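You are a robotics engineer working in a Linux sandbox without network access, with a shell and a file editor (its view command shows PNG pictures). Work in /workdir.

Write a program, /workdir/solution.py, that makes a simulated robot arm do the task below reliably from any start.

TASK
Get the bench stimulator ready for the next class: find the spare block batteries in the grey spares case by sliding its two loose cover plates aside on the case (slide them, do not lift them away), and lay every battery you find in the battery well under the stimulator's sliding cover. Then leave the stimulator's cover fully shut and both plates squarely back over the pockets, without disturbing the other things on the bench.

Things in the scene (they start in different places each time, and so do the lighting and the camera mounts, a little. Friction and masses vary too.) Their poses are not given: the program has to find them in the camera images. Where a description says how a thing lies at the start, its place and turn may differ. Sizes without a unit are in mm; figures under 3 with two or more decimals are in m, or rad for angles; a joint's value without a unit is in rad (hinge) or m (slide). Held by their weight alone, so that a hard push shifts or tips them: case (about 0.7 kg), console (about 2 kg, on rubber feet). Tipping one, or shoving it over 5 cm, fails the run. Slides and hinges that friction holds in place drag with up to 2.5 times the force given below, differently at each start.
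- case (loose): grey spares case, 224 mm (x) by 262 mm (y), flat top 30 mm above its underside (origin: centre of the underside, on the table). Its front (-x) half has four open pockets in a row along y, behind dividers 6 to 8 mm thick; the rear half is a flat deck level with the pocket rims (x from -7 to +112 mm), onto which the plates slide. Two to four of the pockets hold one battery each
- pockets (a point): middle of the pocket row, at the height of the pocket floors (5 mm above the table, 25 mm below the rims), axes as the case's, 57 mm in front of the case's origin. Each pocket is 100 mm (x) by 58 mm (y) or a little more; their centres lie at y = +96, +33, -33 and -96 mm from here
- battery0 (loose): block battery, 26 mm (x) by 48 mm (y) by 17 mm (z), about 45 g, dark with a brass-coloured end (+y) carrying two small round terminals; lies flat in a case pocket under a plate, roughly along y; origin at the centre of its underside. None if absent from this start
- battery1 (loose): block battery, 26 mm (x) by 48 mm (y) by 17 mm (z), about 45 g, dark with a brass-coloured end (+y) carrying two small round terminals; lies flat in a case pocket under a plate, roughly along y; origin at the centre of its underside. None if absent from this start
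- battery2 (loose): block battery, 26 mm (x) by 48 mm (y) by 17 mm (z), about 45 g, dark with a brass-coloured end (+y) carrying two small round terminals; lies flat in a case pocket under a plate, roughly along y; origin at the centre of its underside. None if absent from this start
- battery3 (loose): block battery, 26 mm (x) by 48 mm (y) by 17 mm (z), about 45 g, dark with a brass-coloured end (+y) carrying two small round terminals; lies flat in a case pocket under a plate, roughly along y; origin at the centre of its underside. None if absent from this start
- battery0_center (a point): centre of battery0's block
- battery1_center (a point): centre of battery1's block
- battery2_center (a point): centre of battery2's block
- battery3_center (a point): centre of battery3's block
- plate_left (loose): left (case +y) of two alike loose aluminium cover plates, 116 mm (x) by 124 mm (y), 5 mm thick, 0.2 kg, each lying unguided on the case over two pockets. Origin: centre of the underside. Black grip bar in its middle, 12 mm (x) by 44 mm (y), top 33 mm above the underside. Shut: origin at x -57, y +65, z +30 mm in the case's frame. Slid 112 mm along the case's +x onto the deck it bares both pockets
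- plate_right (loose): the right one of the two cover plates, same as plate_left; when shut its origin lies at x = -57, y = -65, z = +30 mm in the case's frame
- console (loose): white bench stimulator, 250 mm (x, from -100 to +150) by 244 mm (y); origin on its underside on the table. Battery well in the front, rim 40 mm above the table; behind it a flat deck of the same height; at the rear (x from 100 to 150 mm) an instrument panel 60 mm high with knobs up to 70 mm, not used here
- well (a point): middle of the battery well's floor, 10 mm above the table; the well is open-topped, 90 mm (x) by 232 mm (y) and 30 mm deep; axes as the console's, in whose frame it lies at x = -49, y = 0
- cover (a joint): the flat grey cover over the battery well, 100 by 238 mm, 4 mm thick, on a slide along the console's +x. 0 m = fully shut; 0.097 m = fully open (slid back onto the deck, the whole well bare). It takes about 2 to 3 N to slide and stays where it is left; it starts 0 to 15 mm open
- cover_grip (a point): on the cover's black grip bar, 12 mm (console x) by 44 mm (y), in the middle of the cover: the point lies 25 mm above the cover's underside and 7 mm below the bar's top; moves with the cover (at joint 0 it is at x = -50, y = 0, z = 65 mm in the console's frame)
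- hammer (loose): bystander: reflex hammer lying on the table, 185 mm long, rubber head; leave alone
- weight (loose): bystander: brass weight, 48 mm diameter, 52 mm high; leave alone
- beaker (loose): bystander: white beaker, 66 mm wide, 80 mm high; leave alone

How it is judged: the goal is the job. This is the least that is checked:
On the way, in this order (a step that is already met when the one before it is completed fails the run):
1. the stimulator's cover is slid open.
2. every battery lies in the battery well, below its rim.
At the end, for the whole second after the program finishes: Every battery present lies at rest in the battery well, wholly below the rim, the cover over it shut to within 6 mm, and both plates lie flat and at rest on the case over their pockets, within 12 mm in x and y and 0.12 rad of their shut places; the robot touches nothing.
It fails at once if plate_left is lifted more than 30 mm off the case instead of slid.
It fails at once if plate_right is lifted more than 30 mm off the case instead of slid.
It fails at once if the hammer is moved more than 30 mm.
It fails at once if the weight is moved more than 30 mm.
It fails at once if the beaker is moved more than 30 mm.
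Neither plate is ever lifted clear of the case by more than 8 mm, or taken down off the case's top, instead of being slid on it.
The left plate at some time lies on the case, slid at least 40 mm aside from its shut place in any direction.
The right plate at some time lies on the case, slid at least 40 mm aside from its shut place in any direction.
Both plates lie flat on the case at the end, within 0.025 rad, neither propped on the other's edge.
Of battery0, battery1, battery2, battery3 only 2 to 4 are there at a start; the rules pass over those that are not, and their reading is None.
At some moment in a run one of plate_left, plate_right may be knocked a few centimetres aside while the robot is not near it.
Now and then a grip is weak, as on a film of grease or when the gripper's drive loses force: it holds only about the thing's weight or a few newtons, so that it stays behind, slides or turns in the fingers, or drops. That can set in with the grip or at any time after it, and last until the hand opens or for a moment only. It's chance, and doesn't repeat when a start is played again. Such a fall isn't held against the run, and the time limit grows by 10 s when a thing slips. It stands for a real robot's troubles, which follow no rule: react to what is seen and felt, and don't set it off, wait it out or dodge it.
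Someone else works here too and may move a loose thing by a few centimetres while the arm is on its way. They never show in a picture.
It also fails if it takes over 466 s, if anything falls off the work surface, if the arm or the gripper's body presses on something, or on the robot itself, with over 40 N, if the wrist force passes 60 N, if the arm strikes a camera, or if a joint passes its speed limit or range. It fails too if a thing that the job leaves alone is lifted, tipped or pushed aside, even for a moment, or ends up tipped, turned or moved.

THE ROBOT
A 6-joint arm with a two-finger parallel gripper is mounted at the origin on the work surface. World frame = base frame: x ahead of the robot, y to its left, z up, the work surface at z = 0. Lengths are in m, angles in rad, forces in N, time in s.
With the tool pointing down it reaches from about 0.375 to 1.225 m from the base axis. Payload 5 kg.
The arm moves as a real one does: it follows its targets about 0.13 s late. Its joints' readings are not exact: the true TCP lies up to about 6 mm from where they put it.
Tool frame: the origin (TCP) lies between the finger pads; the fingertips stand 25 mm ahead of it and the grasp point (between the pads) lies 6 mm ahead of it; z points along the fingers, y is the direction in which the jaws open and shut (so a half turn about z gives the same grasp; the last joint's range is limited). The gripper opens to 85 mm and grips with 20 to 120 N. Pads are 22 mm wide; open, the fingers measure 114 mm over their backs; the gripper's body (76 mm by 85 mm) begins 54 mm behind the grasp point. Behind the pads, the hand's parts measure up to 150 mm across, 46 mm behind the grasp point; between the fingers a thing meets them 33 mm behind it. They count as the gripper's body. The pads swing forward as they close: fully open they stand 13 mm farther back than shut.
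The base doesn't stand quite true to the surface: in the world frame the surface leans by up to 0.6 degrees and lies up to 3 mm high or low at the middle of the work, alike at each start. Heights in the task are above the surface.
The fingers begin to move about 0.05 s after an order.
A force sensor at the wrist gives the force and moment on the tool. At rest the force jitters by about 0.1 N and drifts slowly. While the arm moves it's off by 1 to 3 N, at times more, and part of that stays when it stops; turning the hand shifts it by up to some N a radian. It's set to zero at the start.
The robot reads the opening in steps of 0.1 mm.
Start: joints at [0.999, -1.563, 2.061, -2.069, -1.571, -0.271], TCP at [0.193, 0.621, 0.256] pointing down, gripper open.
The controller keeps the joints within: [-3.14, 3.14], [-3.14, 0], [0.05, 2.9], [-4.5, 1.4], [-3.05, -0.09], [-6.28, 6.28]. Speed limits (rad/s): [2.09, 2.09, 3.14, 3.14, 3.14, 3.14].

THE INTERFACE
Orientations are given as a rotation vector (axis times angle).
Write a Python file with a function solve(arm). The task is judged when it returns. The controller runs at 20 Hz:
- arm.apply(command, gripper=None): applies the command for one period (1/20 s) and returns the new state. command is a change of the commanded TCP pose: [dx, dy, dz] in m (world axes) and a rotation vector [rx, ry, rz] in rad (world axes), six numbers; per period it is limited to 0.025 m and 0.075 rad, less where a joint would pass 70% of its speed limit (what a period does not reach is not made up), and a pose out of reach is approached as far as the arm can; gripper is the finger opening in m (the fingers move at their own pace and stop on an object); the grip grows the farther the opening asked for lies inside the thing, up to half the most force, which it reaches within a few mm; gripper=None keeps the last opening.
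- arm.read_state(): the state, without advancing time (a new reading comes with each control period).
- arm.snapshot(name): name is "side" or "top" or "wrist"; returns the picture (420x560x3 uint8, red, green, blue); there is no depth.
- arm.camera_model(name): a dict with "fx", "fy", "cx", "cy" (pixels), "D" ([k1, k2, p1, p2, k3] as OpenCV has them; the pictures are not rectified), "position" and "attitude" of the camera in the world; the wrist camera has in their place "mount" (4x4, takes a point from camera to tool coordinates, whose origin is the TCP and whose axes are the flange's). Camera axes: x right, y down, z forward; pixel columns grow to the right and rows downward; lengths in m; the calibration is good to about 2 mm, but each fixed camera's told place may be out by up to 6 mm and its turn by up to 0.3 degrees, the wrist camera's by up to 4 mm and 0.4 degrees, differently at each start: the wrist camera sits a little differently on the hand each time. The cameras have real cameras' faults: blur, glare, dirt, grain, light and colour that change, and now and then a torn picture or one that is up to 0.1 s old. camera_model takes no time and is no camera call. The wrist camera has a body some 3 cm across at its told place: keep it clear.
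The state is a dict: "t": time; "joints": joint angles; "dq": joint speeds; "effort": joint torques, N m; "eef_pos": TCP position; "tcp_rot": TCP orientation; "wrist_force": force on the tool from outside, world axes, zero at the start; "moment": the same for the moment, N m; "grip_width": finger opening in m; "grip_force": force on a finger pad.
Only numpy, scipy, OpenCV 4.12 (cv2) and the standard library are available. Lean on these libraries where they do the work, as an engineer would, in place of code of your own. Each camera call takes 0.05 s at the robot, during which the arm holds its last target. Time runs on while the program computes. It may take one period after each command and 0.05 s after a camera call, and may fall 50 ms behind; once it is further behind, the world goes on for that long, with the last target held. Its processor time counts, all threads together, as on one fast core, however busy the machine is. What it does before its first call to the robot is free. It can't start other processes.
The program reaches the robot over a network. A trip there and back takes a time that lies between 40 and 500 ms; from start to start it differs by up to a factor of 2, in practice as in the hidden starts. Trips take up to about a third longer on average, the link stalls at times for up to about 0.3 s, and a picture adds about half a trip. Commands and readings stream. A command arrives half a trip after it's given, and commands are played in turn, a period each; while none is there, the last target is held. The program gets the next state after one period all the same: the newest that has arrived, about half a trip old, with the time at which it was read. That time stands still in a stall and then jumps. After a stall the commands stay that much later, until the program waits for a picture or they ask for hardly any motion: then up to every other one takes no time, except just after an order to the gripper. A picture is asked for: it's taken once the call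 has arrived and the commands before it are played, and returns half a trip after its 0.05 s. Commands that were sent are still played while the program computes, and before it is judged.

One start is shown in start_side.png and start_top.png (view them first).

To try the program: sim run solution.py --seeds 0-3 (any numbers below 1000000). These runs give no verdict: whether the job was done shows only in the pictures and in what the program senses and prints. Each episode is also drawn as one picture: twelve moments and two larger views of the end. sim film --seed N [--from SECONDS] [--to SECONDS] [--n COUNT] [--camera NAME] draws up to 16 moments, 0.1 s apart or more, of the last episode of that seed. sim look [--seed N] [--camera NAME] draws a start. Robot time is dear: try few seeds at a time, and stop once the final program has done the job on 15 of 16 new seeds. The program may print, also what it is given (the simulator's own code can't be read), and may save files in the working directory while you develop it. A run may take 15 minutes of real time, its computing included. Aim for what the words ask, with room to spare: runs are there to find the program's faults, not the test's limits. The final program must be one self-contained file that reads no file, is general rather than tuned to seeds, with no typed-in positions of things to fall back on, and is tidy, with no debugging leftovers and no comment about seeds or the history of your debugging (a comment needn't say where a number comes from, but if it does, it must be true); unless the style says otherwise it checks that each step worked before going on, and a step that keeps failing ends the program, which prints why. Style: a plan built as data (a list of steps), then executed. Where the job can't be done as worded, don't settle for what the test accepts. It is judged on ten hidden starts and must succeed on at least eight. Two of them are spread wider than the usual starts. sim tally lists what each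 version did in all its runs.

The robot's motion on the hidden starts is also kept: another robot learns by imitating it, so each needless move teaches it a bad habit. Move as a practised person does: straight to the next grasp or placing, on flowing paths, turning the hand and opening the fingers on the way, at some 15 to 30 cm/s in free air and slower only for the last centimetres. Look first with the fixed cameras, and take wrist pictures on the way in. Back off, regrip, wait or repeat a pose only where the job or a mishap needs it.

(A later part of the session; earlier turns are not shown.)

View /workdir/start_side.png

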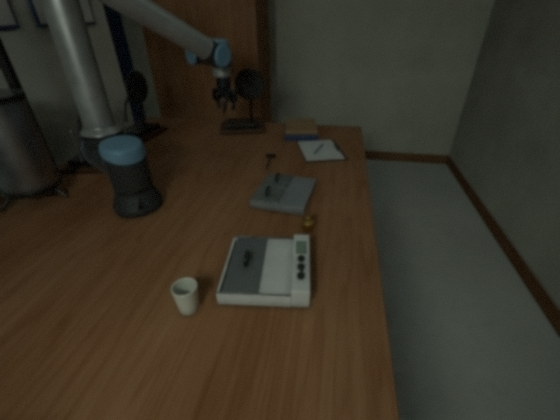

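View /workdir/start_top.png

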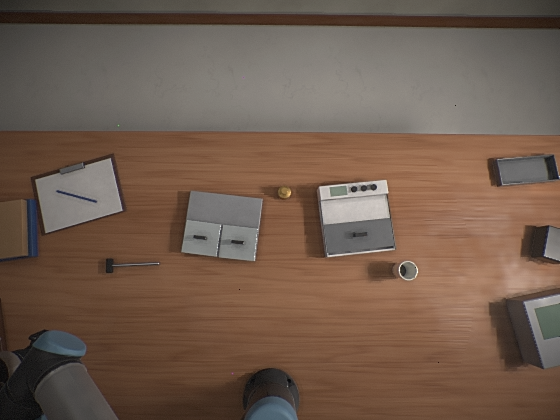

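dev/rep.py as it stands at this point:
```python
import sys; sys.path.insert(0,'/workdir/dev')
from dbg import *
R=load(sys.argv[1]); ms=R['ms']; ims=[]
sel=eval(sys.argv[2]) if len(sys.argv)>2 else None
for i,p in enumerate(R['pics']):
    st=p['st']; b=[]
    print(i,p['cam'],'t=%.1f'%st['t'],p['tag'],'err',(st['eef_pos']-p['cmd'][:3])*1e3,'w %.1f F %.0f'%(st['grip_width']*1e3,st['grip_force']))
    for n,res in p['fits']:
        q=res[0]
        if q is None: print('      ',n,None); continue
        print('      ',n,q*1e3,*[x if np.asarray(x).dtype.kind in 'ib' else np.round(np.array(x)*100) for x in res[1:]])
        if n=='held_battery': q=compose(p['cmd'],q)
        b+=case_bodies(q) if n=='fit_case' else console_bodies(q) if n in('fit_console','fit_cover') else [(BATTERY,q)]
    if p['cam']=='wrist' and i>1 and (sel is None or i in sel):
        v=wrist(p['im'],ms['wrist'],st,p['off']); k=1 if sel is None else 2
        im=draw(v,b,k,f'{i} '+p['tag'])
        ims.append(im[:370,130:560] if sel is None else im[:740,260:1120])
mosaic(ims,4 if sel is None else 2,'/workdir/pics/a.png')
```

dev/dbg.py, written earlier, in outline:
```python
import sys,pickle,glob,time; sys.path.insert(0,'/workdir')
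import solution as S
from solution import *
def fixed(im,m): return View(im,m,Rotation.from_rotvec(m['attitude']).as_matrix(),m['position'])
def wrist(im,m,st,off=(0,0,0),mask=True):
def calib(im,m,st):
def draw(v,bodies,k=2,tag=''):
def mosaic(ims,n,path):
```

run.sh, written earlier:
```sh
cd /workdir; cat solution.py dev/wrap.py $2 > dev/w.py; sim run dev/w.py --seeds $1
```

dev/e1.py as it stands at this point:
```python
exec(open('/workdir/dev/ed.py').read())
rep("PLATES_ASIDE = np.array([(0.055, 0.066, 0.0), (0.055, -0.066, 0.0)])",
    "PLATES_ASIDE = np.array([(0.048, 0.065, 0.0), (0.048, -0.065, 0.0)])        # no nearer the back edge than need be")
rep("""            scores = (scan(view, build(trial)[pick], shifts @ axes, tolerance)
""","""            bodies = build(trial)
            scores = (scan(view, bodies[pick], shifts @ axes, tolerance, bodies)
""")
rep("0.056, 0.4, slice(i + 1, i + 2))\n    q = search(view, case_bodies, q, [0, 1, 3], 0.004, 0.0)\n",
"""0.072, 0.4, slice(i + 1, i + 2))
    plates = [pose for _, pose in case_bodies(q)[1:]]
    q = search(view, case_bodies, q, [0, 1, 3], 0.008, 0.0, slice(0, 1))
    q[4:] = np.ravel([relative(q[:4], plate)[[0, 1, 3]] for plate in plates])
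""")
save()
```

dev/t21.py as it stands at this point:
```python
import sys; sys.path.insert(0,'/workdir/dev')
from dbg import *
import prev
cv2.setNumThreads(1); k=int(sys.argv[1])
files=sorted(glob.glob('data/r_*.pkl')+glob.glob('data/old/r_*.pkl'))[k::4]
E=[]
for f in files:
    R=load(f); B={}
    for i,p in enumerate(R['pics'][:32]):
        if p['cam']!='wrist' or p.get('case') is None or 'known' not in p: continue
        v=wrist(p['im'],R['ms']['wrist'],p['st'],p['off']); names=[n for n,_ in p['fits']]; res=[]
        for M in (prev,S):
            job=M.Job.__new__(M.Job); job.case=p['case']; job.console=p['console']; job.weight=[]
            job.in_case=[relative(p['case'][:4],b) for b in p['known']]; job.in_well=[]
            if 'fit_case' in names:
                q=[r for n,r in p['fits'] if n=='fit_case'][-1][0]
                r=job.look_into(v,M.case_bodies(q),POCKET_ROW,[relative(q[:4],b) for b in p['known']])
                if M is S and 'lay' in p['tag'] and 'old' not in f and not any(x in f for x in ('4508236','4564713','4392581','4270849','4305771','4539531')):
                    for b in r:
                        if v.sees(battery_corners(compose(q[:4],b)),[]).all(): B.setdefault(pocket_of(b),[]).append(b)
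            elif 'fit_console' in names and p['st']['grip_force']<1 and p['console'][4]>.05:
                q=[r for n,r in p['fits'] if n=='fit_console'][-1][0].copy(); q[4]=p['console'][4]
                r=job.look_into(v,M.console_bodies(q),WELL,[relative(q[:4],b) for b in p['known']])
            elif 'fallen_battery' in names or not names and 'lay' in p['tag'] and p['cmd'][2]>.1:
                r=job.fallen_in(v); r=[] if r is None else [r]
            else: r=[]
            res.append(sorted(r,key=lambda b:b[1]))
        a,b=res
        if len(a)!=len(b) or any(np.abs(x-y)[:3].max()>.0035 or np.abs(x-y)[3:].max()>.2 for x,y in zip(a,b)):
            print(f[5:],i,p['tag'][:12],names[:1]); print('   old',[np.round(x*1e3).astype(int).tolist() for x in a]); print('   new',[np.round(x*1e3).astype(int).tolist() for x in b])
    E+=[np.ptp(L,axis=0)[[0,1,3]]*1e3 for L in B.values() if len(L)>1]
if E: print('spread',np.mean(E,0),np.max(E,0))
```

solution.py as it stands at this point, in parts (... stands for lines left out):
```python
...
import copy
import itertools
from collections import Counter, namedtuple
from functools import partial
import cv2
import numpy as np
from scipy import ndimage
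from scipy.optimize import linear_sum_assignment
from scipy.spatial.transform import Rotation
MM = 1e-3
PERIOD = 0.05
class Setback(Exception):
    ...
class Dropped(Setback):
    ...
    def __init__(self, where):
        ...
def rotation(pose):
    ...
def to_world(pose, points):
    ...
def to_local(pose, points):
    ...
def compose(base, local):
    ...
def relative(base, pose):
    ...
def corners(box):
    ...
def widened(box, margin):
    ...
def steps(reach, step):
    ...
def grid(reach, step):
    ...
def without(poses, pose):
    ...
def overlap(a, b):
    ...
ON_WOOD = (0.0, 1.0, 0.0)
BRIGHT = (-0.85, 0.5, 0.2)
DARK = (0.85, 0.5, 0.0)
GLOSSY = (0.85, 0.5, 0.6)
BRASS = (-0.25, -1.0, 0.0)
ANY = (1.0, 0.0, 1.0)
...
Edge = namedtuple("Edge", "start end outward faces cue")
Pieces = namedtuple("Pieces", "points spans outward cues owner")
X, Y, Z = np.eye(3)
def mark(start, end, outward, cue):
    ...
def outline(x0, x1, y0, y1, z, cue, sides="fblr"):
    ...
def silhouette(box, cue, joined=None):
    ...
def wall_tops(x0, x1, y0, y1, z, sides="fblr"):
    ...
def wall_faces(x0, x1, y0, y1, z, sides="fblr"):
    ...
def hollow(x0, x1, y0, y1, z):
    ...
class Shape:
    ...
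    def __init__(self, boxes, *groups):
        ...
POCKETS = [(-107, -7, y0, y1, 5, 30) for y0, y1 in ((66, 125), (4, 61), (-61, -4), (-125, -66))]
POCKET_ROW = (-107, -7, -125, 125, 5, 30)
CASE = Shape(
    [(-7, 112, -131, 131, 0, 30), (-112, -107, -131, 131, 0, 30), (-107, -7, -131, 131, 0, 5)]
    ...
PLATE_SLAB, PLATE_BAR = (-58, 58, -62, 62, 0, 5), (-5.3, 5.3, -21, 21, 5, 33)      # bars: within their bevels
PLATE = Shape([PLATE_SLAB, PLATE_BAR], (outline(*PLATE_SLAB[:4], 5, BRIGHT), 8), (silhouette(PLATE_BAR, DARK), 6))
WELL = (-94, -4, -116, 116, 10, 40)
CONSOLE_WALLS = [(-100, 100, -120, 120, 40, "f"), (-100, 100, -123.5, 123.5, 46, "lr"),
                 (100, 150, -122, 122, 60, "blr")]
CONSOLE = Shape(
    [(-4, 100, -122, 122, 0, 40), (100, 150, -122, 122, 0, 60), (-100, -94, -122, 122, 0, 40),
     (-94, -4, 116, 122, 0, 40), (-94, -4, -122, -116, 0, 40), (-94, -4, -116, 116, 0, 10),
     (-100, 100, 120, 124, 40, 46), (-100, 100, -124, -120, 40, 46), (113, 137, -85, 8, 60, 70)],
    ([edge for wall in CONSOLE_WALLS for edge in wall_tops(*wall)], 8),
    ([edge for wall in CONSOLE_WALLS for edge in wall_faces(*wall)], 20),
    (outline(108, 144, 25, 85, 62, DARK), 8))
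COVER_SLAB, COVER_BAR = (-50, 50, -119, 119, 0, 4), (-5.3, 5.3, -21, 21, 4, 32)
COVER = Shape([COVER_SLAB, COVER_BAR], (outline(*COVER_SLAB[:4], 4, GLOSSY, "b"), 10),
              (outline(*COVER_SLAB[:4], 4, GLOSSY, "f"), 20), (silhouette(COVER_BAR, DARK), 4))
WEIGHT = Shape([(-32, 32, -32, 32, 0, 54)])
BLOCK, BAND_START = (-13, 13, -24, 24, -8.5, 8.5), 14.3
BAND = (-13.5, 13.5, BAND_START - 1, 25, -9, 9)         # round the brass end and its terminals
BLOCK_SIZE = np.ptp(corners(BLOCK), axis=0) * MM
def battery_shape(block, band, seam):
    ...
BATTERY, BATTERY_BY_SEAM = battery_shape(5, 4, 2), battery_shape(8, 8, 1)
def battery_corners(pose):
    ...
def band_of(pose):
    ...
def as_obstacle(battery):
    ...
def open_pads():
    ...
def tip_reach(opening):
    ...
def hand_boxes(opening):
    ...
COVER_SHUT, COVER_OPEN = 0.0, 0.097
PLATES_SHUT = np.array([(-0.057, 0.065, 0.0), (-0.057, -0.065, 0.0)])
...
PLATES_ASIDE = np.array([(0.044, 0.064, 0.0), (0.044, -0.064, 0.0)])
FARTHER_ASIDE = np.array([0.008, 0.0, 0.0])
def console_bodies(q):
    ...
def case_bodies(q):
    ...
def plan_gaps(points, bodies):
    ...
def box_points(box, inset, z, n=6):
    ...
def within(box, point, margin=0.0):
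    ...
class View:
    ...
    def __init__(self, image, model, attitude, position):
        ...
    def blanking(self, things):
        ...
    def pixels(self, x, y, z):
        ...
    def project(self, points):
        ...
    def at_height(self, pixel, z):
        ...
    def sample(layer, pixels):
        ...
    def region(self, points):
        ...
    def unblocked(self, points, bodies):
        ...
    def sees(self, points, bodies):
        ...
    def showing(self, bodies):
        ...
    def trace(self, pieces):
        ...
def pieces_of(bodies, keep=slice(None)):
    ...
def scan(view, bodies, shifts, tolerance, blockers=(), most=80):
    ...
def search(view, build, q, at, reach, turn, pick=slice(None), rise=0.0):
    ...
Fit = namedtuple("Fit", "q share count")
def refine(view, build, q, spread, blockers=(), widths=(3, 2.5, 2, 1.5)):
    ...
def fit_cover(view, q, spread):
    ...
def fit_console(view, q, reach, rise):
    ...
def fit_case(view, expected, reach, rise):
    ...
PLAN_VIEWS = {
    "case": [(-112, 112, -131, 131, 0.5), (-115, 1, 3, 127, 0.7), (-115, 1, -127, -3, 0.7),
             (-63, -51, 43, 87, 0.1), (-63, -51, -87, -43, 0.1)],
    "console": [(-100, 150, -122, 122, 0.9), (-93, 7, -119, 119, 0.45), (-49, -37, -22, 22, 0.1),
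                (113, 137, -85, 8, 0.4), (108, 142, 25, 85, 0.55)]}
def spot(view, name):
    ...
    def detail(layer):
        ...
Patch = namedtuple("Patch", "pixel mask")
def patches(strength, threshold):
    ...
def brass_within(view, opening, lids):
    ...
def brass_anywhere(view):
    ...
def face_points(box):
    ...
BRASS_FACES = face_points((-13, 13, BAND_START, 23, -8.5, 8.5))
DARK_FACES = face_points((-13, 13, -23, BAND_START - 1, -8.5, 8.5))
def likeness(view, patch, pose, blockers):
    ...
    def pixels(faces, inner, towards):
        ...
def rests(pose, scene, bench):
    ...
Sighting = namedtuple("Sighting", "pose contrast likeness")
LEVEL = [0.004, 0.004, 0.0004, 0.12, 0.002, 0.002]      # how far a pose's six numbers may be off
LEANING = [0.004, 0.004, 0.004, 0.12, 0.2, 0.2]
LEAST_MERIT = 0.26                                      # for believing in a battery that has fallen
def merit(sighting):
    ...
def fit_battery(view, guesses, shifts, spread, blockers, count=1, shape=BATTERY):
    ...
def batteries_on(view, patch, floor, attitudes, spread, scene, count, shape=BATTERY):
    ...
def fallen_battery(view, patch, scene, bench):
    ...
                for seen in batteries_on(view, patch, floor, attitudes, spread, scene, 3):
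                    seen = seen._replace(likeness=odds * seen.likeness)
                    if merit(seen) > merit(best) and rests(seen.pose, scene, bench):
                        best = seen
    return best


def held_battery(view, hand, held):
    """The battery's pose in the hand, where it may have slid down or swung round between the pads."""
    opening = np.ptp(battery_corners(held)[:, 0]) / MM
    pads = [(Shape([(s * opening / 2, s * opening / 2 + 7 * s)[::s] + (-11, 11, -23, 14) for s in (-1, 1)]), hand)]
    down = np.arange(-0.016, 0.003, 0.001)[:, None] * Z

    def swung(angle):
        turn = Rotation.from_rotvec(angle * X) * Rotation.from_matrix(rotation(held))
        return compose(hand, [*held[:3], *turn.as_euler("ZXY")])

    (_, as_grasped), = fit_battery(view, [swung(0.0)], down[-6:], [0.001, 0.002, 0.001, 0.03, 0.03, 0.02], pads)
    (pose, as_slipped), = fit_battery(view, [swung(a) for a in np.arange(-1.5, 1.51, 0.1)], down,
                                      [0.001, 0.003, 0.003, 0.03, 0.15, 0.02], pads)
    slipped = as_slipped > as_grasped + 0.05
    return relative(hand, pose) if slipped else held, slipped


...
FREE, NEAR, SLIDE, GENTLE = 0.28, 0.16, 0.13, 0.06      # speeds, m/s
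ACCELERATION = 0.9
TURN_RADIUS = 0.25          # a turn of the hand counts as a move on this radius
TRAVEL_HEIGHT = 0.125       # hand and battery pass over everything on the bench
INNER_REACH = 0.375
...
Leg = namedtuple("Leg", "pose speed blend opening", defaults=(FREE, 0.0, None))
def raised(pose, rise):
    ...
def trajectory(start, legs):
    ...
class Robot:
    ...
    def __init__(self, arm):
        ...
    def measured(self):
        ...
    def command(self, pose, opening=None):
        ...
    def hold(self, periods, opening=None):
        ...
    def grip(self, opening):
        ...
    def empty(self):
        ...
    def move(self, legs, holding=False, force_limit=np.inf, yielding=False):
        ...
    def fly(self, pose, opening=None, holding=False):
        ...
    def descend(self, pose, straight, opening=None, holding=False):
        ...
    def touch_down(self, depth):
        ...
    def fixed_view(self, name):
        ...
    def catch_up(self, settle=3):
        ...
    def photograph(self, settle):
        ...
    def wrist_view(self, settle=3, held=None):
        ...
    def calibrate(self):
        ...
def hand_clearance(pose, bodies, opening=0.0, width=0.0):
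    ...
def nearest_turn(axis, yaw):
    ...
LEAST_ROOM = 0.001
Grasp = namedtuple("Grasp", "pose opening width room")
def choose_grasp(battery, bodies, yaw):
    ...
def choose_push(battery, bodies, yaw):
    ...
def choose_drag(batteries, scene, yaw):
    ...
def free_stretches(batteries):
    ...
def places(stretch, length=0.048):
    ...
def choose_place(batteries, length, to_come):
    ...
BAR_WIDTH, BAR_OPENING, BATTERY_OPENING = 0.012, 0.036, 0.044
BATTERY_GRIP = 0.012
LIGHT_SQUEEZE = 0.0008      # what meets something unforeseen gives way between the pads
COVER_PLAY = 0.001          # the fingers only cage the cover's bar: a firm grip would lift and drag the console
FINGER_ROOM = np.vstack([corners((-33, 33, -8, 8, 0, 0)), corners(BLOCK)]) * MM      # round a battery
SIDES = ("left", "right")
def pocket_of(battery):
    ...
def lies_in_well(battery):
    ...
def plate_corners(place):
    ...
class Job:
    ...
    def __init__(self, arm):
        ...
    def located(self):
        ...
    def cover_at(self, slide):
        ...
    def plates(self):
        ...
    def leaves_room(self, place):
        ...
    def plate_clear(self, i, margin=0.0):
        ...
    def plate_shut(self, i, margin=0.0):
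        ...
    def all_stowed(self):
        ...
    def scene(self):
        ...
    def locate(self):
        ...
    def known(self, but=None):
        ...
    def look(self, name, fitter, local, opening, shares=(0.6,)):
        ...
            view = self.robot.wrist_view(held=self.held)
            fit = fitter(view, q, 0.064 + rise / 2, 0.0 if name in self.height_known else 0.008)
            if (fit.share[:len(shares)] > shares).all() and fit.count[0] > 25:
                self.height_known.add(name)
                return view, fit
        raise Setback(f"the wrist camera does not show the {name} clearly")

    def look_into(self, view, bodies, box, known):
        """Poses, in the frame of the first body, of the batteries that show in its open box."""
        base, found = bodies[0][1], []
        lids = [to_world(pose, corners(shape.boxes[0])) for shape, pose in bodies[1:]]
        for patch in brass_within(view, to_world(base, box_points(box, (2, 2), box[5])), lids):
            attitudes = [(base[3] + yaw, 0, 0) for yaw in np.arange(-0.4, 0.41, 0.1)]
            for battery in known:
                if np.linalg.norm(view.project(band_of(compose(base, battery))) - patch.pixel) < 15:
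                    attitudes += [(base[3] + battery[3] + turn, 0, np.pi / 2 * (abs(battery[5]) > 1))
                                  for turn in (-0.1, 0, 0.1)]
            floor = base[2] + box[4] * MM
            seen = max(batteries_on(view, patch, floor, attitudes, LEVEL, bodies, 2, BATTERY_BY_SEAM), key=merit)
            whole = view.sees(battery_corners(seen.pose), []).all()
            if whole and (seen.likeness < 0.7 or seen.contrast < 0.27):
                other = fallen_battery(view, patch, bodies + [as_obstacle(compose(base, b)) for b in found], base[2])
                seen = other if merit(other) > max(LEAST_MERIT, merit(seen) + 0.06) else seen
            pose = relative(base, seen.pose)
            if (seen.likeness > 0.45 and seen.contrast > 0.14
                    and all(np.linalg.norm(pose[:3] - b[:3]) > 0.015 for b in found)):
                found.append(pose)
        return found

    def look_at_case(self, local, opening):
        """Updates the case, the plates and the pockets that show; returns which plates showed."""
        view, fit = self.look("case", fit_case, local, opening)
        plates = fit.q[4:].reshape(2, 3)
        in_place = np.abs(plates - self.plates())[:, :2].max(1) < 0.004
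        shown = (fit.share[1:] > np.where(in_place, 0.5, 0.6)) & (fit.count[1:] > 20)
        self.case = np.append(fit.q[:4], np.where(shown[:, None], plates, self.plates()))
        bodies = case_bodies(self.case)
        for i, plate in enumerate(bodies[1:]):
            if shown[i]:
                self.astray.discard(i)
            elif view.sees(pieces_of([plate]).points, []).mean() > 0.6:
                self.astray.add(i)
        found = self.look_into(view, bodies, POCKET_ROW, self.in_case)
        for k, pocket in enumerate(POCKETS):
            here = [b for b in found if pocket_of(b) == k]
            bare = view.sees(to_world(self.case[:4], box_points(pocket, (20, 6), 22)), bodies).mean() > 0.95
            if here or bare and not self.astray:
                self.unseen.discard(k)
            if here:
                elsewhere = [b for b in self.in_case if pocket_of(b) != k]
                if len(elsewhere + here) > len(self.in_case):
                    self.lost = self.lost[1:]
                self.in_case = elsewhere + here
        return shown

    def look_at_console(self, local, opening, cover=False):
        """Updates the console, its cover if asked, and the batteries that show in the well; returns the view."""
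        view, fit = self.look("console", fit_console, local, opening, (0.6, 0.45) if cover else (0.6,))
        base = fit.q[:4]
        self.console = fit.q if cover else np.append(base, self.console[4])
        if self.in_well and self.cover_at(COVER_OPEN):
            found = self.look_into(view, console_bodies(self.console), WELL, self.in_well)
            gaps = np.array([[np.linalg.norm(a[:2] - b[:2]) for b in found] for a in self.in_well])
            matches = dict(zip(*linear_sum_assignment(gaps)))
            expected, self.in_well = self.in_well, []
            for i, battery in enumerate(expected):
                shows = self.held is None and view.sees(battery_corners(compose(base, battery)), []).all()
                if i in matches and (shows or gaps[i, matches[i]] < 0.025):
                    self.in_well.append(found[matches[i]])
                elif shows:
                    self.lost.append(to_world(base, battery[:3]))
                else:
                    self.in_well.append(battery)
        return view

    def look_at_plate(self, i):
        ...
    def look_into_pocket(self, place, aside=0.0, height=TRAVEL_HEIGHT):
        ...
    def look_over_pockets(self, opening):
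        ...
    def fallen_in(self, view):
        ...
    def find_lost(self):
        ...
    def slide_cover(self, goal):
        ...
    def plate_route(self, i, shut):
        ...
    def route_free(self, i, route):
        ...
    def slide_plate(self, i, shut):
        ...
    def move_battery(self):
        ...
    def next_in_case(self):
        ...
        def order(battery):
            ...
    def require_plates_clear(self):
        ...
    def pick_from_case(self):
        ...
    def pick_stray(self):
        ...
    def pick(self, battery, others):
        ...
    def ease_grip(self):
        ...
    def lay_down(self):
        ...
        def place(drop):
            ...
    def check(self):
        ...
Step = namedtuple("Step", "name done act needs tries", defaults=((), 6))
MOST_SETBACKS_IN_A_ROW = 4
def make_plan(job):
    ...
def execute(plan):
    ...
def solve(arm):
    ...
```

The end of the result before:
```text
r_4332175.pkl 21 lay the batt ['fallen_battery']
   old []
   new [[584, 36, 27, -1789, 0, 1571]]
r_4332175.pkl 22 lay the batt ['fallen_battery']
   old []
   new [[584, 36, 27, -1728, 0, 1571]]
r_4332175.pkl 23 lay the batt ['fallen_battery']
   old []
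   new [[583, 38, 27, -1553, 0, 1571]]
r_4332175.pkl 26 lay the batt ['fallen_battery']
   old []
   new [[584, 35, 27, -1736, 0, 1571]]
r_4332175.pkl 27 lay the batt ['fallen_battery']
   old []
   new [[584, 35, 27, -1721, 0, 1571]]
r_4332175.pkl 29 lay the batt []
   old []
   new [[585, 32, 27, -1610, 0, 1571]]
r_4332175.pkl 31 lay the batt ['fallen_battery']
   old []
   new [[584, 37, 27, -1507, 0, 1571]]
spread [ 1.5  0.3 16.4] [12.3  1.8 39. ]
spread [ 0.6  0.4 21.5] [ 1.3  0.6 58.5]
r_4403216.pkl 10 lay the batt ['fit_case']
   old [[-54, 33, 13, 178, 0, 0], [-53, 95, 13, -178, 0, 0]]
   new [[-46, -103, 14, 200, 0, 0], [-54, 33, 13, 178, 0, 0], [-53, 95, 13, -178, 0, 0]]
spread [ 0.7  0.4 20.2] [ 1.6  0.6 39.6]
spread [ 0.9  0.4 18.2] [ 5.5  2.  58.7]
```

```bash
cd /workdir && cat > dev/e15.py <<'E'
exec(open('/workdir/dev/ed.py').read())
between("    def look_into(","    def look_at_case(",'''    def look_into(self, view, bodies, box, known):
        """Poses, in the frame of the first body, of the batteries that show in its open box.

        A known battery that shows only in part keeps its pose.
        """
        base, found = bodies[0][1], []
        lids = [to_world(pose, corners(shape.boxes[0])) for shape, pose in bodies[1:]]
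        floor = base[2] + box[4] * MM
        for patch in brass_within(view, to_world(base, box_points(box, (2, 2), box[5])), lids):
            same = [b for b in known if np.linalg.norm(view.project(band_of(compose(base, b))) - patch.pixel) < 15]
            attitudes = [(base[3] + yaw, 0, 0) for yaw in steps(0.4, 0.1)]
            attitudes += [(base[3] + b[3] + turn, 0, np.pi / 2 * (abs(b[5]) > 1))
                          for b in same for turn in steps(0.1, 0.1)]
            seen = max(batteries_on(view, patch, floor, attitudes, LEVEL, bodies, 2, BATTERY_BY_SEAM), key=merit)
            whole = view.sees(battery_corners(seen.pose), []).all()
            if whole and (seen.likeness < 0.7 or seen.contrast < 0.22):
                other = fallen_battery(view, patch, bodies + [as_obstacle(compose(base, b)) for b in found], base[2])
                seen = other if merit(other) > max(LEAST_MERIT, merit(seen) + 0.06) else seen
            pose = same[0] if same and not whole else relative(base, seen.pose)
            if (seen.likeness > 0.45 and seen.contrast > 0.14
                    and all(np.linalg.norm(pose[:3] - b[:3]) > 0.015 for b in found)):
                found.append(pose)
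        return found

''')
rep("seen.contrast < 0.22","seen.contrast < 0.27")
save()
E
python3 dev/e15.py; cat > dev/stay.py <<'E'
_D={'k':0,'c':0,'was':False}
def _HOOK(a,c,g):
    j=_J[0]; r=j.robot
    if j.held is None: _D['was']=False
    elif not _D['was']: _D['was']=True; _D['k']=0; _D['c']+=1
    _D['k']+=1
    if _D['was'] and _D['c'] in (1,4):
        at=3 if _D['c']==1 else 8
        if _D['k']==at: g=.028; print('INJECT')
        if _D['k']==at+4: g=r.opening
    return c,g
E
bash dev/run.sh 28 dev/stay.py; bash dev/run.sh 30,31 dev/drop.py
```

```text
seed 28: ran (136.99 s, 30.11 s of it while the program computed)
  peaks (forces smoothed over 0.04 s; joint_speed as a share of its limit): {'wrist_N': 9.54, 'joint_speed': 0.36}; upsets: ['plate_right knocked at 35.1 s']
  printed:
    0.0 key 4513760
    23.6 Setback in 'lay the batteries in the well': a plate is in the way.
    33.5 INJECT
    34.6 Setback in 'lay the batteries in the well': the fingers lost their hold.
    36.4 Setback in 'lay the batteries in the well': a plate is in the way.
    66.4 Setback in 'shut the cover': not every battery lies in the well.
    83.3 Setback in 'shut the cover': not every battery lies in the well.
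    93.5 Setback in 'shut the cover': not every battery lies in the well.
    103.5 Setback in 'shut the cover': not every battery lies in the well.
    115.4 Setback in 'shut the cover': not every battery lies in the well.
    127.2 Setback in 'shut the cover': not every battery lies in the well.
    135.1 Stopped: could not shut the cover: it keeps coming undone.
    135.1 cover 95.5 plates [102.4  -0.2  -7.5 110.2   0.5  -1.7] well [[-51, 65, 18, -3], [-50, -15, 18, 19]]
seed 28 drawn, picture: /workdir/pics/film_37_28.png
1 run
seed 30: ran (88.04 s, 6.36 s of it while the program computed)
  peaks (forces smoothed over 0.04 s; joint_speed as a share of its limit): {'wrist_N': 12.65, 'joint_speed': 0.32}
  printed:
    0.0 key 4332175
    24.4 INJECT drop near [454.  189.8  80.8 -99.4]
    25.5 Setback in 'lay the batteries in the well': the fingers lost their hold.
    39.6 INJECT drop near [536.8  42.3 129.1 -84.4]
    41.3 Setback in 'lay the batteries in the well': the fingers lost their hold.
    59.4 INJECT drop near [ 531.9   29.1  128.6 -122.6]
    60.4 Setback in 'lay the batteries in the well': the fingers lost their hold.
    86.4 Done: 3 batteries in the well, the cover and both plates shut.
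    86.4 cover -0.3 plates [-1.6 -0.2  9.1 -0.3  0.2  5.4] well [[-50, 73, 18, -38], [-51, 1, 23, -1601], [-50, -63, 18, 39]]
seed 31: ran (105.43 s, 20.0 s of it while the program computed)
  peaks (forces smoothed over 0.04 s; joint_speed as a share of its limit): {'wrist_N': 14.27, 'joint_speed': 0.36}; upsets: ['console was moved 18 mm at 3.6 s', 'plate_right knocked at 35.6 s']
  printed:
    0.0 key 4314111
    24.6 Setback in 'lay the batteries in the well': a plate is in the way.
    33.3 INJECT drop near [ 498.5 -210.8  131.4   36.8]
    34.5 Setback in 'lay the batteries in the well': the fingers lost their hold.
    36.6 Setback in 'lay the batteries in the well': a plate is in the way.
    55.9 A battery is hemmed in and is drawn clear.
    75.9 INJECT drop near [503.9   5.6 133.1 -11.8]
    77.2 Setback in 'lay the batteries in the well': the fingers lost their hold.
    94.9 A battery is hemmed in and is drawn clear.
    94.9 Setback in 'lay the batteries in the well': there is no room for the fingers beside the battery.
    97.7 A battery is hemmed in and is drawn clear.
    97.7 Setback in 'lay the batteries in the well': there is no room for the fingers beside the battery.
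    100.3 A battery is hemmed in and is drawn clear.
    100.3 Setback in 'lay the batteries in the well': there is no room for the fingers beside the battery.
    102.7 A battery is hemmed in and is drawn clear.
    102.7 Setback in 'lay the batteries in the well': there is no room for the fingers beside the battery.
    102.7 Stopped: could not lay the batteries in the well: there is no room for the fingers beside the battery.
    102.7 cover 96.5 plates [110.6  -1.1  -5.  147.3   0.9   9.7] well [[-48, 70, 18, 24], [-49, 0, 19, 0]]
seed 30 drawn, picture: /workdir/pics/film_39_30.png
seed 31 drawn, picture: /workdir/pics/film_39_31.png
2 run
```

```bash
cd /workdir && python3 dev/rep.py 4513760 >/tmp/r; grep -n -A7 "shut the cover" /tmp/r | cut -c1-130 | head -40; python3 - <<'E'
import sys; sys.path.insert(0,'/workdir/dev')
from dbg import *
R=load('4513760'); ims=[]
p=[p for p in R['pics'] if p['tag']=='shut the cover'][0]; v=wrist(p['im'],R['ms']['wrist'],p['st'],p['off'])
ims.append(draw(v,[(BATTERY,r[0]) for n,r in p['fits'] if 'batt' in n and r[0] is not None],2,'')[:700,100:900])
R=load('4314111')
for i,p in enumerate(R['pics']):
    print(i,'%.1f'%p['st']['t'],p['tag'],[(n[:8],np.round(r[0]*1e3).astype(int).tolist() if r[0] is not None else None) for n,r in p['fits'] if n not in('fit_cover','fit_console')])
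for t in (24.6,55.9,94.9):
    p=min(R['pics'],key=lambda p:abs(p['st']['t']-t)); v=wrist(p['im'],R['ms']['wrist'],p['st'],p['off'])
    ims.append(draw(v,[(BATTERY,r[0]) for n,r in p['fits'] if 'batt' in n and r[0] is not None],2,str(t))[:700,200:1000])
mosaic(ims,2,'pics/a.png')
E
```

View /workdir/pics/a.png

```text
53:16 wrist t=66.4 shut the cover err [-0. -0. -0.] w 36.0 F 0
54-       fit_cover [ 442.7 -220.1    3.9  128.6   95.4] [95. 73.] [92 71]
55-       fit_console [ 442.7 -220.1    3.9  128.6   95.4] [95. 73.] [92 71]
56-       battery_at [ 383.7 -162.7   22.4  126.5   -0.    -0. ] 48.0 93.0
57-       battery_at [ 395.8 -240.    22.4  175.1   -0.    -0. ] 33.0 23.0
58-       fallen_battery [ 400.3 -238.2   26.9  157.    -0.1 1570.8] 23.0 35.0
59-17 wrist t=68.6 lay the batteries in the well err [ 0. -0.  0.] w 44.1 F 0
60-       fallen_battery [  558.6  -228.8    86.9 -2771.1     0.   1570.8] 18.0 6.0
--
73:21 wrist t=83.3 shut the cover err [-0.  0. -0.] w 36.0 F 0
74-       fit_cover [ 441.8 -220.4    3.4  133.9   95.5] [99. 73.] [92 71]
75-       fit_console [ 441.8 -220.4    3.4  133.9   95.5] [99. 73.] [92 71]
76-       battery_at [ 382.9 -162.9   21.9  129.    -0.    -0. ] 48.0 96.0
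77-       battery_at [ 395.  -240.    21.9  174.5    0.    -0. ] 34.0 34.0
78-       fallen_battery [ 395.1 -240.1   21.9  173.1   -0.    -0. ] 34.0 34.0
79-22 wrist t=85.5 lay the batteries in the well err [-0. -0. -0.] w 44.1 F 0
80-       fallen_battery [ 621.4 -287.1   18.9  132.7    0.  1570.8] 28.0 39.0
--
86:24 wrist t=93.5 shut the cover err [-0.  0. -0.] w 36.0 F 0
87-       fit_cover [ 442.4 -221.1    3.4  133.2   95.5] [92. 77.] [91 70]
88-       fit_console [ 442.4 -221.1    3.4  133.2   95.5] [92. 77.] [91 70]
89-       battery_at [ 383.5 -163.8   21.9  124.8   -0.     0. ] 48.0 94.0
90-       battery_at [ 395.6 -240.9   21.9  178.2    0.    -0. ] 34.0 24.0
91-       fallen_battery [ 395.7 -240.9   21.9  174.8   -0.    -0. ] 34.0 23.0
92-25 wrist t=95.7 lay the batteries in the well err [-0. -0. -0.] w 44.1 F 0
93-       fallen_battery [ 393.1 -240.9   25.7  170.7  -48.6 -683. ] 35.0 47.0
--
99:28 wrist t=103.5 shut the cover err [-0. -0.  0.] w 36.0 F 0
100-       fit_cover [ 442.3 -219.7    3.5  131.6   95.5] [98. 75.] [92 71]
101-       fit_console [ 442.3 -219.7    3.5  131.6   95.5] [98. 75.] [92 71]
102-       battery_at [ 383.4 -162.3   22.   129.5   -0.    -0. ] 48.0 94.0
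103-       battery_at [ 395.5 -239.5   22.   173.7   -0.    -0. ] 35.0 24.0
104-       fallen_battery [ 400.1 -237.7   26.5  152.8   -0.1 1570.8] 24.0 36.0
105-29 wrist t=105.7 lay the batteries in the well err [-0. -0. -0.] w 44.1 F 0
106-       fallen_battery [ 557.  -232.8   82.  1972.5   -0.     0. ] 22.0 7.0
--
113:32 wrist t=115.4 shut the cover err [-0.  0. -0.] w 36.0 F 0
114-       fit_cover [ 442.  -220.1    3.7  131.    95.5] [98. 76.] [92 70]
115-       fit_console [ 442.  -220.1    3.7  131.    95.5] [98. 76.] [92 70]
116-       battery_at [ 383.2 -162.5   22.2  132.3   -0.    -0. ] 47.0 94.0
0 0.5 find the case and the stimulator []
1 1.5 find the case and the stimulator []
2 4.7 open the cover []
3 8.4 open the cover []
4 11.6 slide the left plate aside [('fit_case', [545, -216, 3, -13, -59, 65, 7, -60, -66, -11])]
5 16.8 slide the right plate aside [('fit_case', [544, -216, 3, -16, 44, 63, 0, -59, -66, -4]), ('battery_', [486, -182, 17, 59, 0, 0])]
6 21.8 lay the batteries in the well [('fit_case', [543, -215, 5, -14, 45, 63, 0, 44, -65, -7]), ('battery_', [489, -309, 19, -69, 0, 0]), ('battery_', [487, -181, 19, 56, 0, 0]), ('battery_', [495, -248, 19, 32, 0, 0]), ('fallen_b', [494, -250, 30, -24, -589, -115])]
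7 24.6 lay the batteries in the well [('fit_case', [543, -215, 5, -14, 44, 63, -2, 44, -65, -6]), ('battery_', [490, -309, 18, -78, 0, 0]), ('battery_', [487, -181, 18, 49, 0, 0]), ('battery_', [496, -248, 18, 48, 0, 0])]
8 26.6 slide the right plate aside [('fit_case', [545, -215, 4, -13, 45, 63, 1, 44, -65, -6]), ('battery_', [490, -309, 17, -65, 0, 0]), ('battery_', [497, -248, 17, 65, 0, 0]), ('battery_', [489, -181, 17, 48, 0, 0])]
9 30.6 lay the batteries in the well [('fit_case', [542, -215, 5, -12, 44, 63, -2, 53, -64, -6]), ('battery_', [488, -309, 19, -99, 0, 0]), ('battery_', [486, -181, 19, 44, 0, 0]), ('battery_', [495, -248, 19, 46, 0, 0])]
10 36.6 lay the batteries in the well [('fit_case', [543, -215, 5, -18, 45, 63, 5, 51, -64, 12]), ('battery_', [487, -181, 19, 47, 0, 0]), ('battery_', [527, -190, 19, -105, 0, 0]), ('fallen_b', [523, -187, 23, -23, 0, 1571])]
11 39.4 slide the left plate aside [('fit_case', [544, -214, 4, -14, 45, 63, -2, 52, -65, 0]), ('battery_', [522, -189, 18, -183, 0, 0]), ('battery_', [487, -180, 18, 61, 0, 0])]
12 44.4 lay the batteries in the well [('fit_case', [543, -216, 5, -14, 53, 64, -3, 90, -63, 12]), ('battery_', [488, -311, 18, -123, 0, 0]), ('battery_', [486, -182, 18, 54, 0, 0]), ('battery_', [525, -185, 18, -158, 0, 0])]
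13 50.4 lay the batteries in the well [('held_bat', [0, 0, -19, 0, 0, 0])]
14 55.9 lay the batteries in the well [('fit_case', [543, -215, 5, -13, 54, 64, -4, 91, -64, 11]), ('battery_', [529, -190, 18, -94, 0, 0]), ('battery_', [487, -182, 18, 33, 0, 0])]
15 62.5 lay the batteries in the well []
16 67.5 lay the batteries in the well []
17 71.2 lay the batteries in the well [('fit_case', [543, -214, 5, -9, 54, 64, -4, 91, -64, 11]), ('battery_', [529, -189, 18, -100, 0, 0]), ('battery_', [473, -181, 18, 46, 0, 0])]
18 72.9 lay the batteries in the well [('fit_case', [543, -215, 5, -13, 54, 64, -4, 91, -64, 12]), ('battery_', [528, -189, 18, -126, 0, 0]), ('battery_', [474, -181, 18, 47, 0, 0])]
19 79.3 lay the batteries in the well [('fallen_b', [503, 60, 15, 139, 0, 0]), ('fallen_b', [526, -107, 34, -2967, -1571, 0]), ('fallen_b', [570, 195, 27, -3219, 0, 0]), ('fallen_b', [593, 169, 73, -3230, -1571, 0])]
20 85.0 lay the batteries in the well [('fallen_b', [503, 62, 15, 99, 0, 0]), ('fallen_b', [688, 21, 31, -2279, 1571, 0])]
21 90.0 lay the batteries in the well [('battery_', [559, 369, 27, -77, 0, 0]), ('held_bat', [0, 0, -19, 0, 0, 0])]
22 94.9 lay the batteries in the well [('fit_case', [543, -215, 4, -12, 54, 64, -4, 90, -64, 9]), ('battery_', [523, -189, 18, -218, 0, 0]), ('fallen_b', [519, -186, 22, -217, 0, 1571])]
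23 97.7 lay the batteries in the well [('fit_case', [543, -214, 4, -12, 54, 64, -5, 90, -64, 9]), ('battery_', [523, -189, 18, -238, 0, 0]), ('fallen_b', [519, -186, 22, -230, 0, 1571])]
24 100.3 lay the batteries in the well [('fit_case', [543, -214, 4, -12, 54, 64, -6, 90, -64, 9]), ('battery_', [524, -189, 18, -241, 0, 0]), ('fallen_b', [519, -186, 22, -234, 0, 1571])]
25 102.7 lay the batteries in the well [('fit_case', [543, -214, 4, -13, 54, 64, -5, 90, -64, 10]), ('battery_', [524, -189, 18, -242, 0, 0]), ('fallen_b', [519, -186, 22, -237, 0, 1571])]
```

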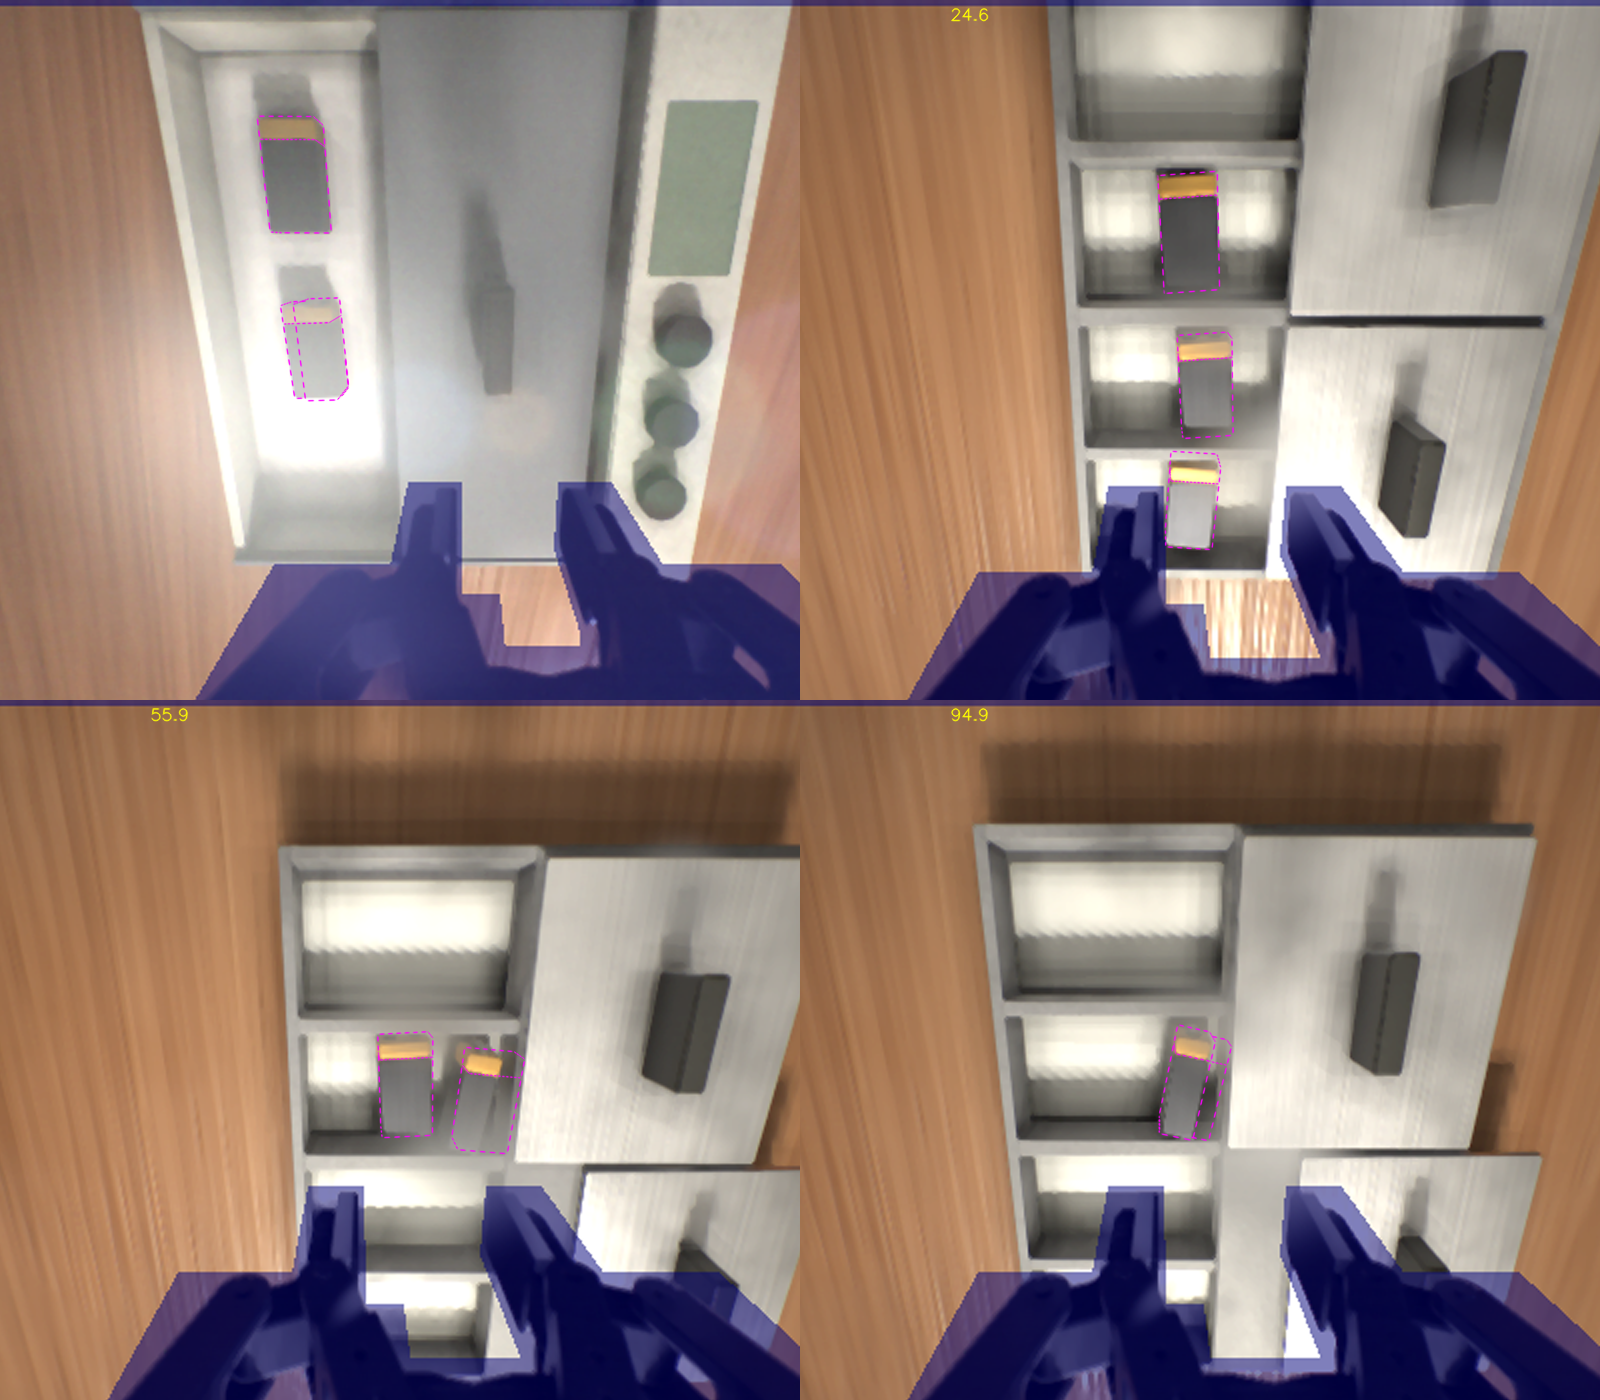

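```bash
cd /workdir && cat > dev/e16.py <<'E'
exec(open('/workdir/dev/ed.py').read())
between("    def look_into(","    def look_at_case(","")
rep("def held_battery(",'''def batteries_in(view, bodies, box, known):
    """Poses, in the frame of the first body, of the batteries that show in its open box.

    A known battery that shows only in part keeps its pose; one whose brass is bleached is told by its outline.
    """
    def is_new(pose):
        return all(np.linalg.norm(pose[:3] - b[:3]) > 0.015 for b in found)

    base, found = bodies[0][1], []
    lids = [to_world(pose, corners(shape.boxes[0])) for shape, pose in bodies[1:]]
    floor = base[2] + box[4] * MM
    for patch in brass_within(view, to_world(base, box_points(box, (2, 2), box[5])), lids):
        same = [b for b in known if np.linalg.norm(view.project(band_of(compose(base, b))) - patch.pixel) < 15]
        attitudes = [(base[3] + yaw, 0, 0) for yaw in steps(0.4, 0.1)]
        attitudes += [(base[3] + b[3] + turn, 0, np.pi / 2 * (abs(b[5]) > 1)) for b in same for turn in steps(0.1, 0.1)]
        seen = max(batteries_on(view, patch, floor, attitudes, LEVEL, bodies, 2, BATTERY_BY_SEAM), key=merit)
        whole = view.sees(battery_corners(seen.pose), []).all()
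        off_centre = abs(relative(base, seen.pose)[0] - (box[0] + box[1]) / 2 * MM) > 0.018
        if whole and (off_centre or seen.likeness < 0.7 or seen.contrast < 0.27):
            other = fallen_battery(view, patch, bodies + [as_obstacle(compose(base, b)) for b in found], base[2])
            if merit(other) > LEAST_MERIT and (off_centre or merit(other) > merit(seen) + 0.06):
                seen = other
        pose = same[0] if same and not whole else relative(base, seen.pose)
        if seen.likeness > 0.45 and seen.contrast > 0.14 and is_new(pose):
            found.append(pose)
    for battery in filter(is_new, known):
        if view.sees(battery_corners(compose(base, battery)), []).all():
            (pose, contrast), = fit_battery(view, [compose(base, battery)], grid(0.004, MM), LEVEL, bodies)
            if contrast > 0.24:
                found.append(relative(base, pose))
    return found


def held_battery(''')
rep("self.look_into(view,","batteries_in(view,")
save()
E
cp solution.py dev/prev.py; python3 dev/e16.py; awk 'length>120{print FILENAME": "FNR": "length}' solution.py
sed -i 's/r=job.look_into(v,/r=(job.look_into if M is prev else batteries_in)(v,/' dev/t21.py
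for k in 0 1 2 3; do OMP_NUM_THREADS=1 python3 dev/t21.py $k > /tmp/o$k 2>&1 & done; wait; cat /tmp/o[0-3] | grep -v spread | cut -c1-170; python3 - <<'E'
import sys; sys.path.insert(0,'/workdir/dev')
from dbg import *
Tw=[];Fw=[];Fp=[];Tp=[]
for f in sorted(glob.glob('data/r_*.pkl')):
    if any(k in f for k in ('4564713','4392581','4508236','4270849')): continue
    R=load(f)
    for i,p in enumerate(R['pics']):
        fits=dict(p['fits'])
        if p['cam']!='wrist' or p['st']['grip_force']>1: continue
        v=wrist(p['im'],R['ms']['wrist'],p['st'],p['off'])
        def c(b,pose):
            if not v.sees(battery_corners(pose),[]).all(): return []
            (_,x),=fit_battery(v,[pose],grid(.004,MM),LEVEL,b); return [x]
        if 'fit_console' in fits and p['tag']=='shut the cover' and p['cmd'][2]>.1 and p['console'][4]>.05:
            q=fits['fit_console'][0]; b=console_bodies(q); K=[k for k in p['known']]
            for k in K: Tw+=c(b,k)
            for y in np.arange(-.085,.086,.028):
                pose=compose(q[:4],[-.049,y,.0185,0,0,0])
                if all(np.linalg.norm(pose[:2]-k[:2])>.05 for k in K): Fw+=c(b,pose)
        if 'fit_case' in fits and 'lay' in p['tag']:
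            q=fits['fit_case'][0]; b=case_bodies(q); K=[r[0] for n,r in p['fits'] if n=='battery_at']
            for k in K: Tp+=c(b,k)
            for y in (-.096,-.033,.033,.096):
                pose=compose(q[:4],[-.055,y,.0135,0.1,0,0])
                if all(np.linalg.norm(pose[:2]-k[:2])>.04 for k in K): Fp+=c(b,pose)
for n,x in (('true well',Tw),('empty well',Fw),('true pocket',Tp),('empty pocket',Fp)): print(n,len(x),np.percentile(x,[0,3,10,50,90,97,100])*100)
E
```

```text
r_4270849.pkl 14 slide the ri ['fit_case']
   old [[-76, -35, 13, -19, 0, 0], [-50, 33, 13, 107, 0, 0]]
   new [[-76, -35, 18, 20, 0, 1571], [-50, 33, 13, 107, 0, 0]]
r_4314111.pkl 11 slide the le ['fit_case']
   old [[-23, 25, 14, -169, 0, 0], [-57, 33, 13, 75, 0, 0]]
   new [[-25, 28, 18, -172, 0, 1571], [-57, 33, 13, 75, 0, 0]]
r_4314111.pkl 17 lay the batt ['fit_case']
   old [[-15, 25, 13, -97, 0, 0], [-70, 33, 13, 55, 0, 0]]
   new [[-12, 25, 13, -116, 0, 0], [-70, 33, 13, 55, 0, 0], [-17, 65, 18, 2913, 0, 1571]]
r_4314111.pkl 18 lay the batt ['fit_case']
   old [[-15, 25, 13, -113, 0, 0], [-69, 33, 13, 60, 0, 0]]
   new [[-27, 29, 18, -318, 0, 1571], [-69, 33, 13, 60, 0, 0]]
r_4314111.pkl 22 lay the batt ['fit_case']
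   old [[-20, 26, 14, -206, 0, 0]]
   new [[-25, 28, 18, -205, 0, 1571]]
r_4314111.pkl 23 lay the batt ['fit_case']
   old [[-20, 25, 13, -226, 0, 0]]
   new [[-25, 28, 18, -218, 0, 1571]]
r_4314111.pkl 24 lay the batt ['fit_case']
   old [[-20, 25, 14, -229, 0, 0]]
   new [[-25, 28, 18, -223, 0, 1571]]
r_4314111.pkl 25 lay the batt ['fit_case']
   old [[-20, 25, 14, -230, 0, 0]]
   new [[-25, 28, 18, -225, 0, 1571]]
r_4513760.pkl 10 slide the ri ['fit_case']
   old []
   new [[-48, -95, 14, -167, 0, 0]]
r_4513760.pkl 16 shut the cov ['fit_cover']
   old [[-51, 64, 18, -2, 0, 0]]
   new [[-49, -14, 18, 42, 0, 0], [-51, 64, 18, -2, 0, 0]]
r_4513760.pkl 21 shut the cov ['fit_cover']
   old [[-51, 65, 18, -5, 0, 0]]
   new [[-44, -12, 23, 19, 0, 1571], [-51, 65, 18, -5, 0, 0]]
r_4513760.pkl 24 shut the cov ['fit_cover']
   old [[-51, 65, 18, -8, 0, 0]]
   new [[-49, -13, 18, 42, 0, 0], [-51, 65, 18, -8, 0, 0]]
r_4513760.pkl 28 shut the cov ['fit_cover']
   old [[-51, 65, 18, -2, 0, 0]]
   new [[-49, -14, 18, 39, 0, 0], [-51, 65, 18, -2, 0, 0]]
true well 60 [24.3 34.2 36.6 53.3 63.5 67.1 68.5]
empty well 10 [4.  4.  4.2 4.8 5.4 6.1 6.4]
true pocket 159 [20.2 26.5 36.1 45.3 53.7 57.  61.1]
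empty pocket 84 [ 2.5  3.4  4.2  6.4  9.8 11.7 12.6]
```

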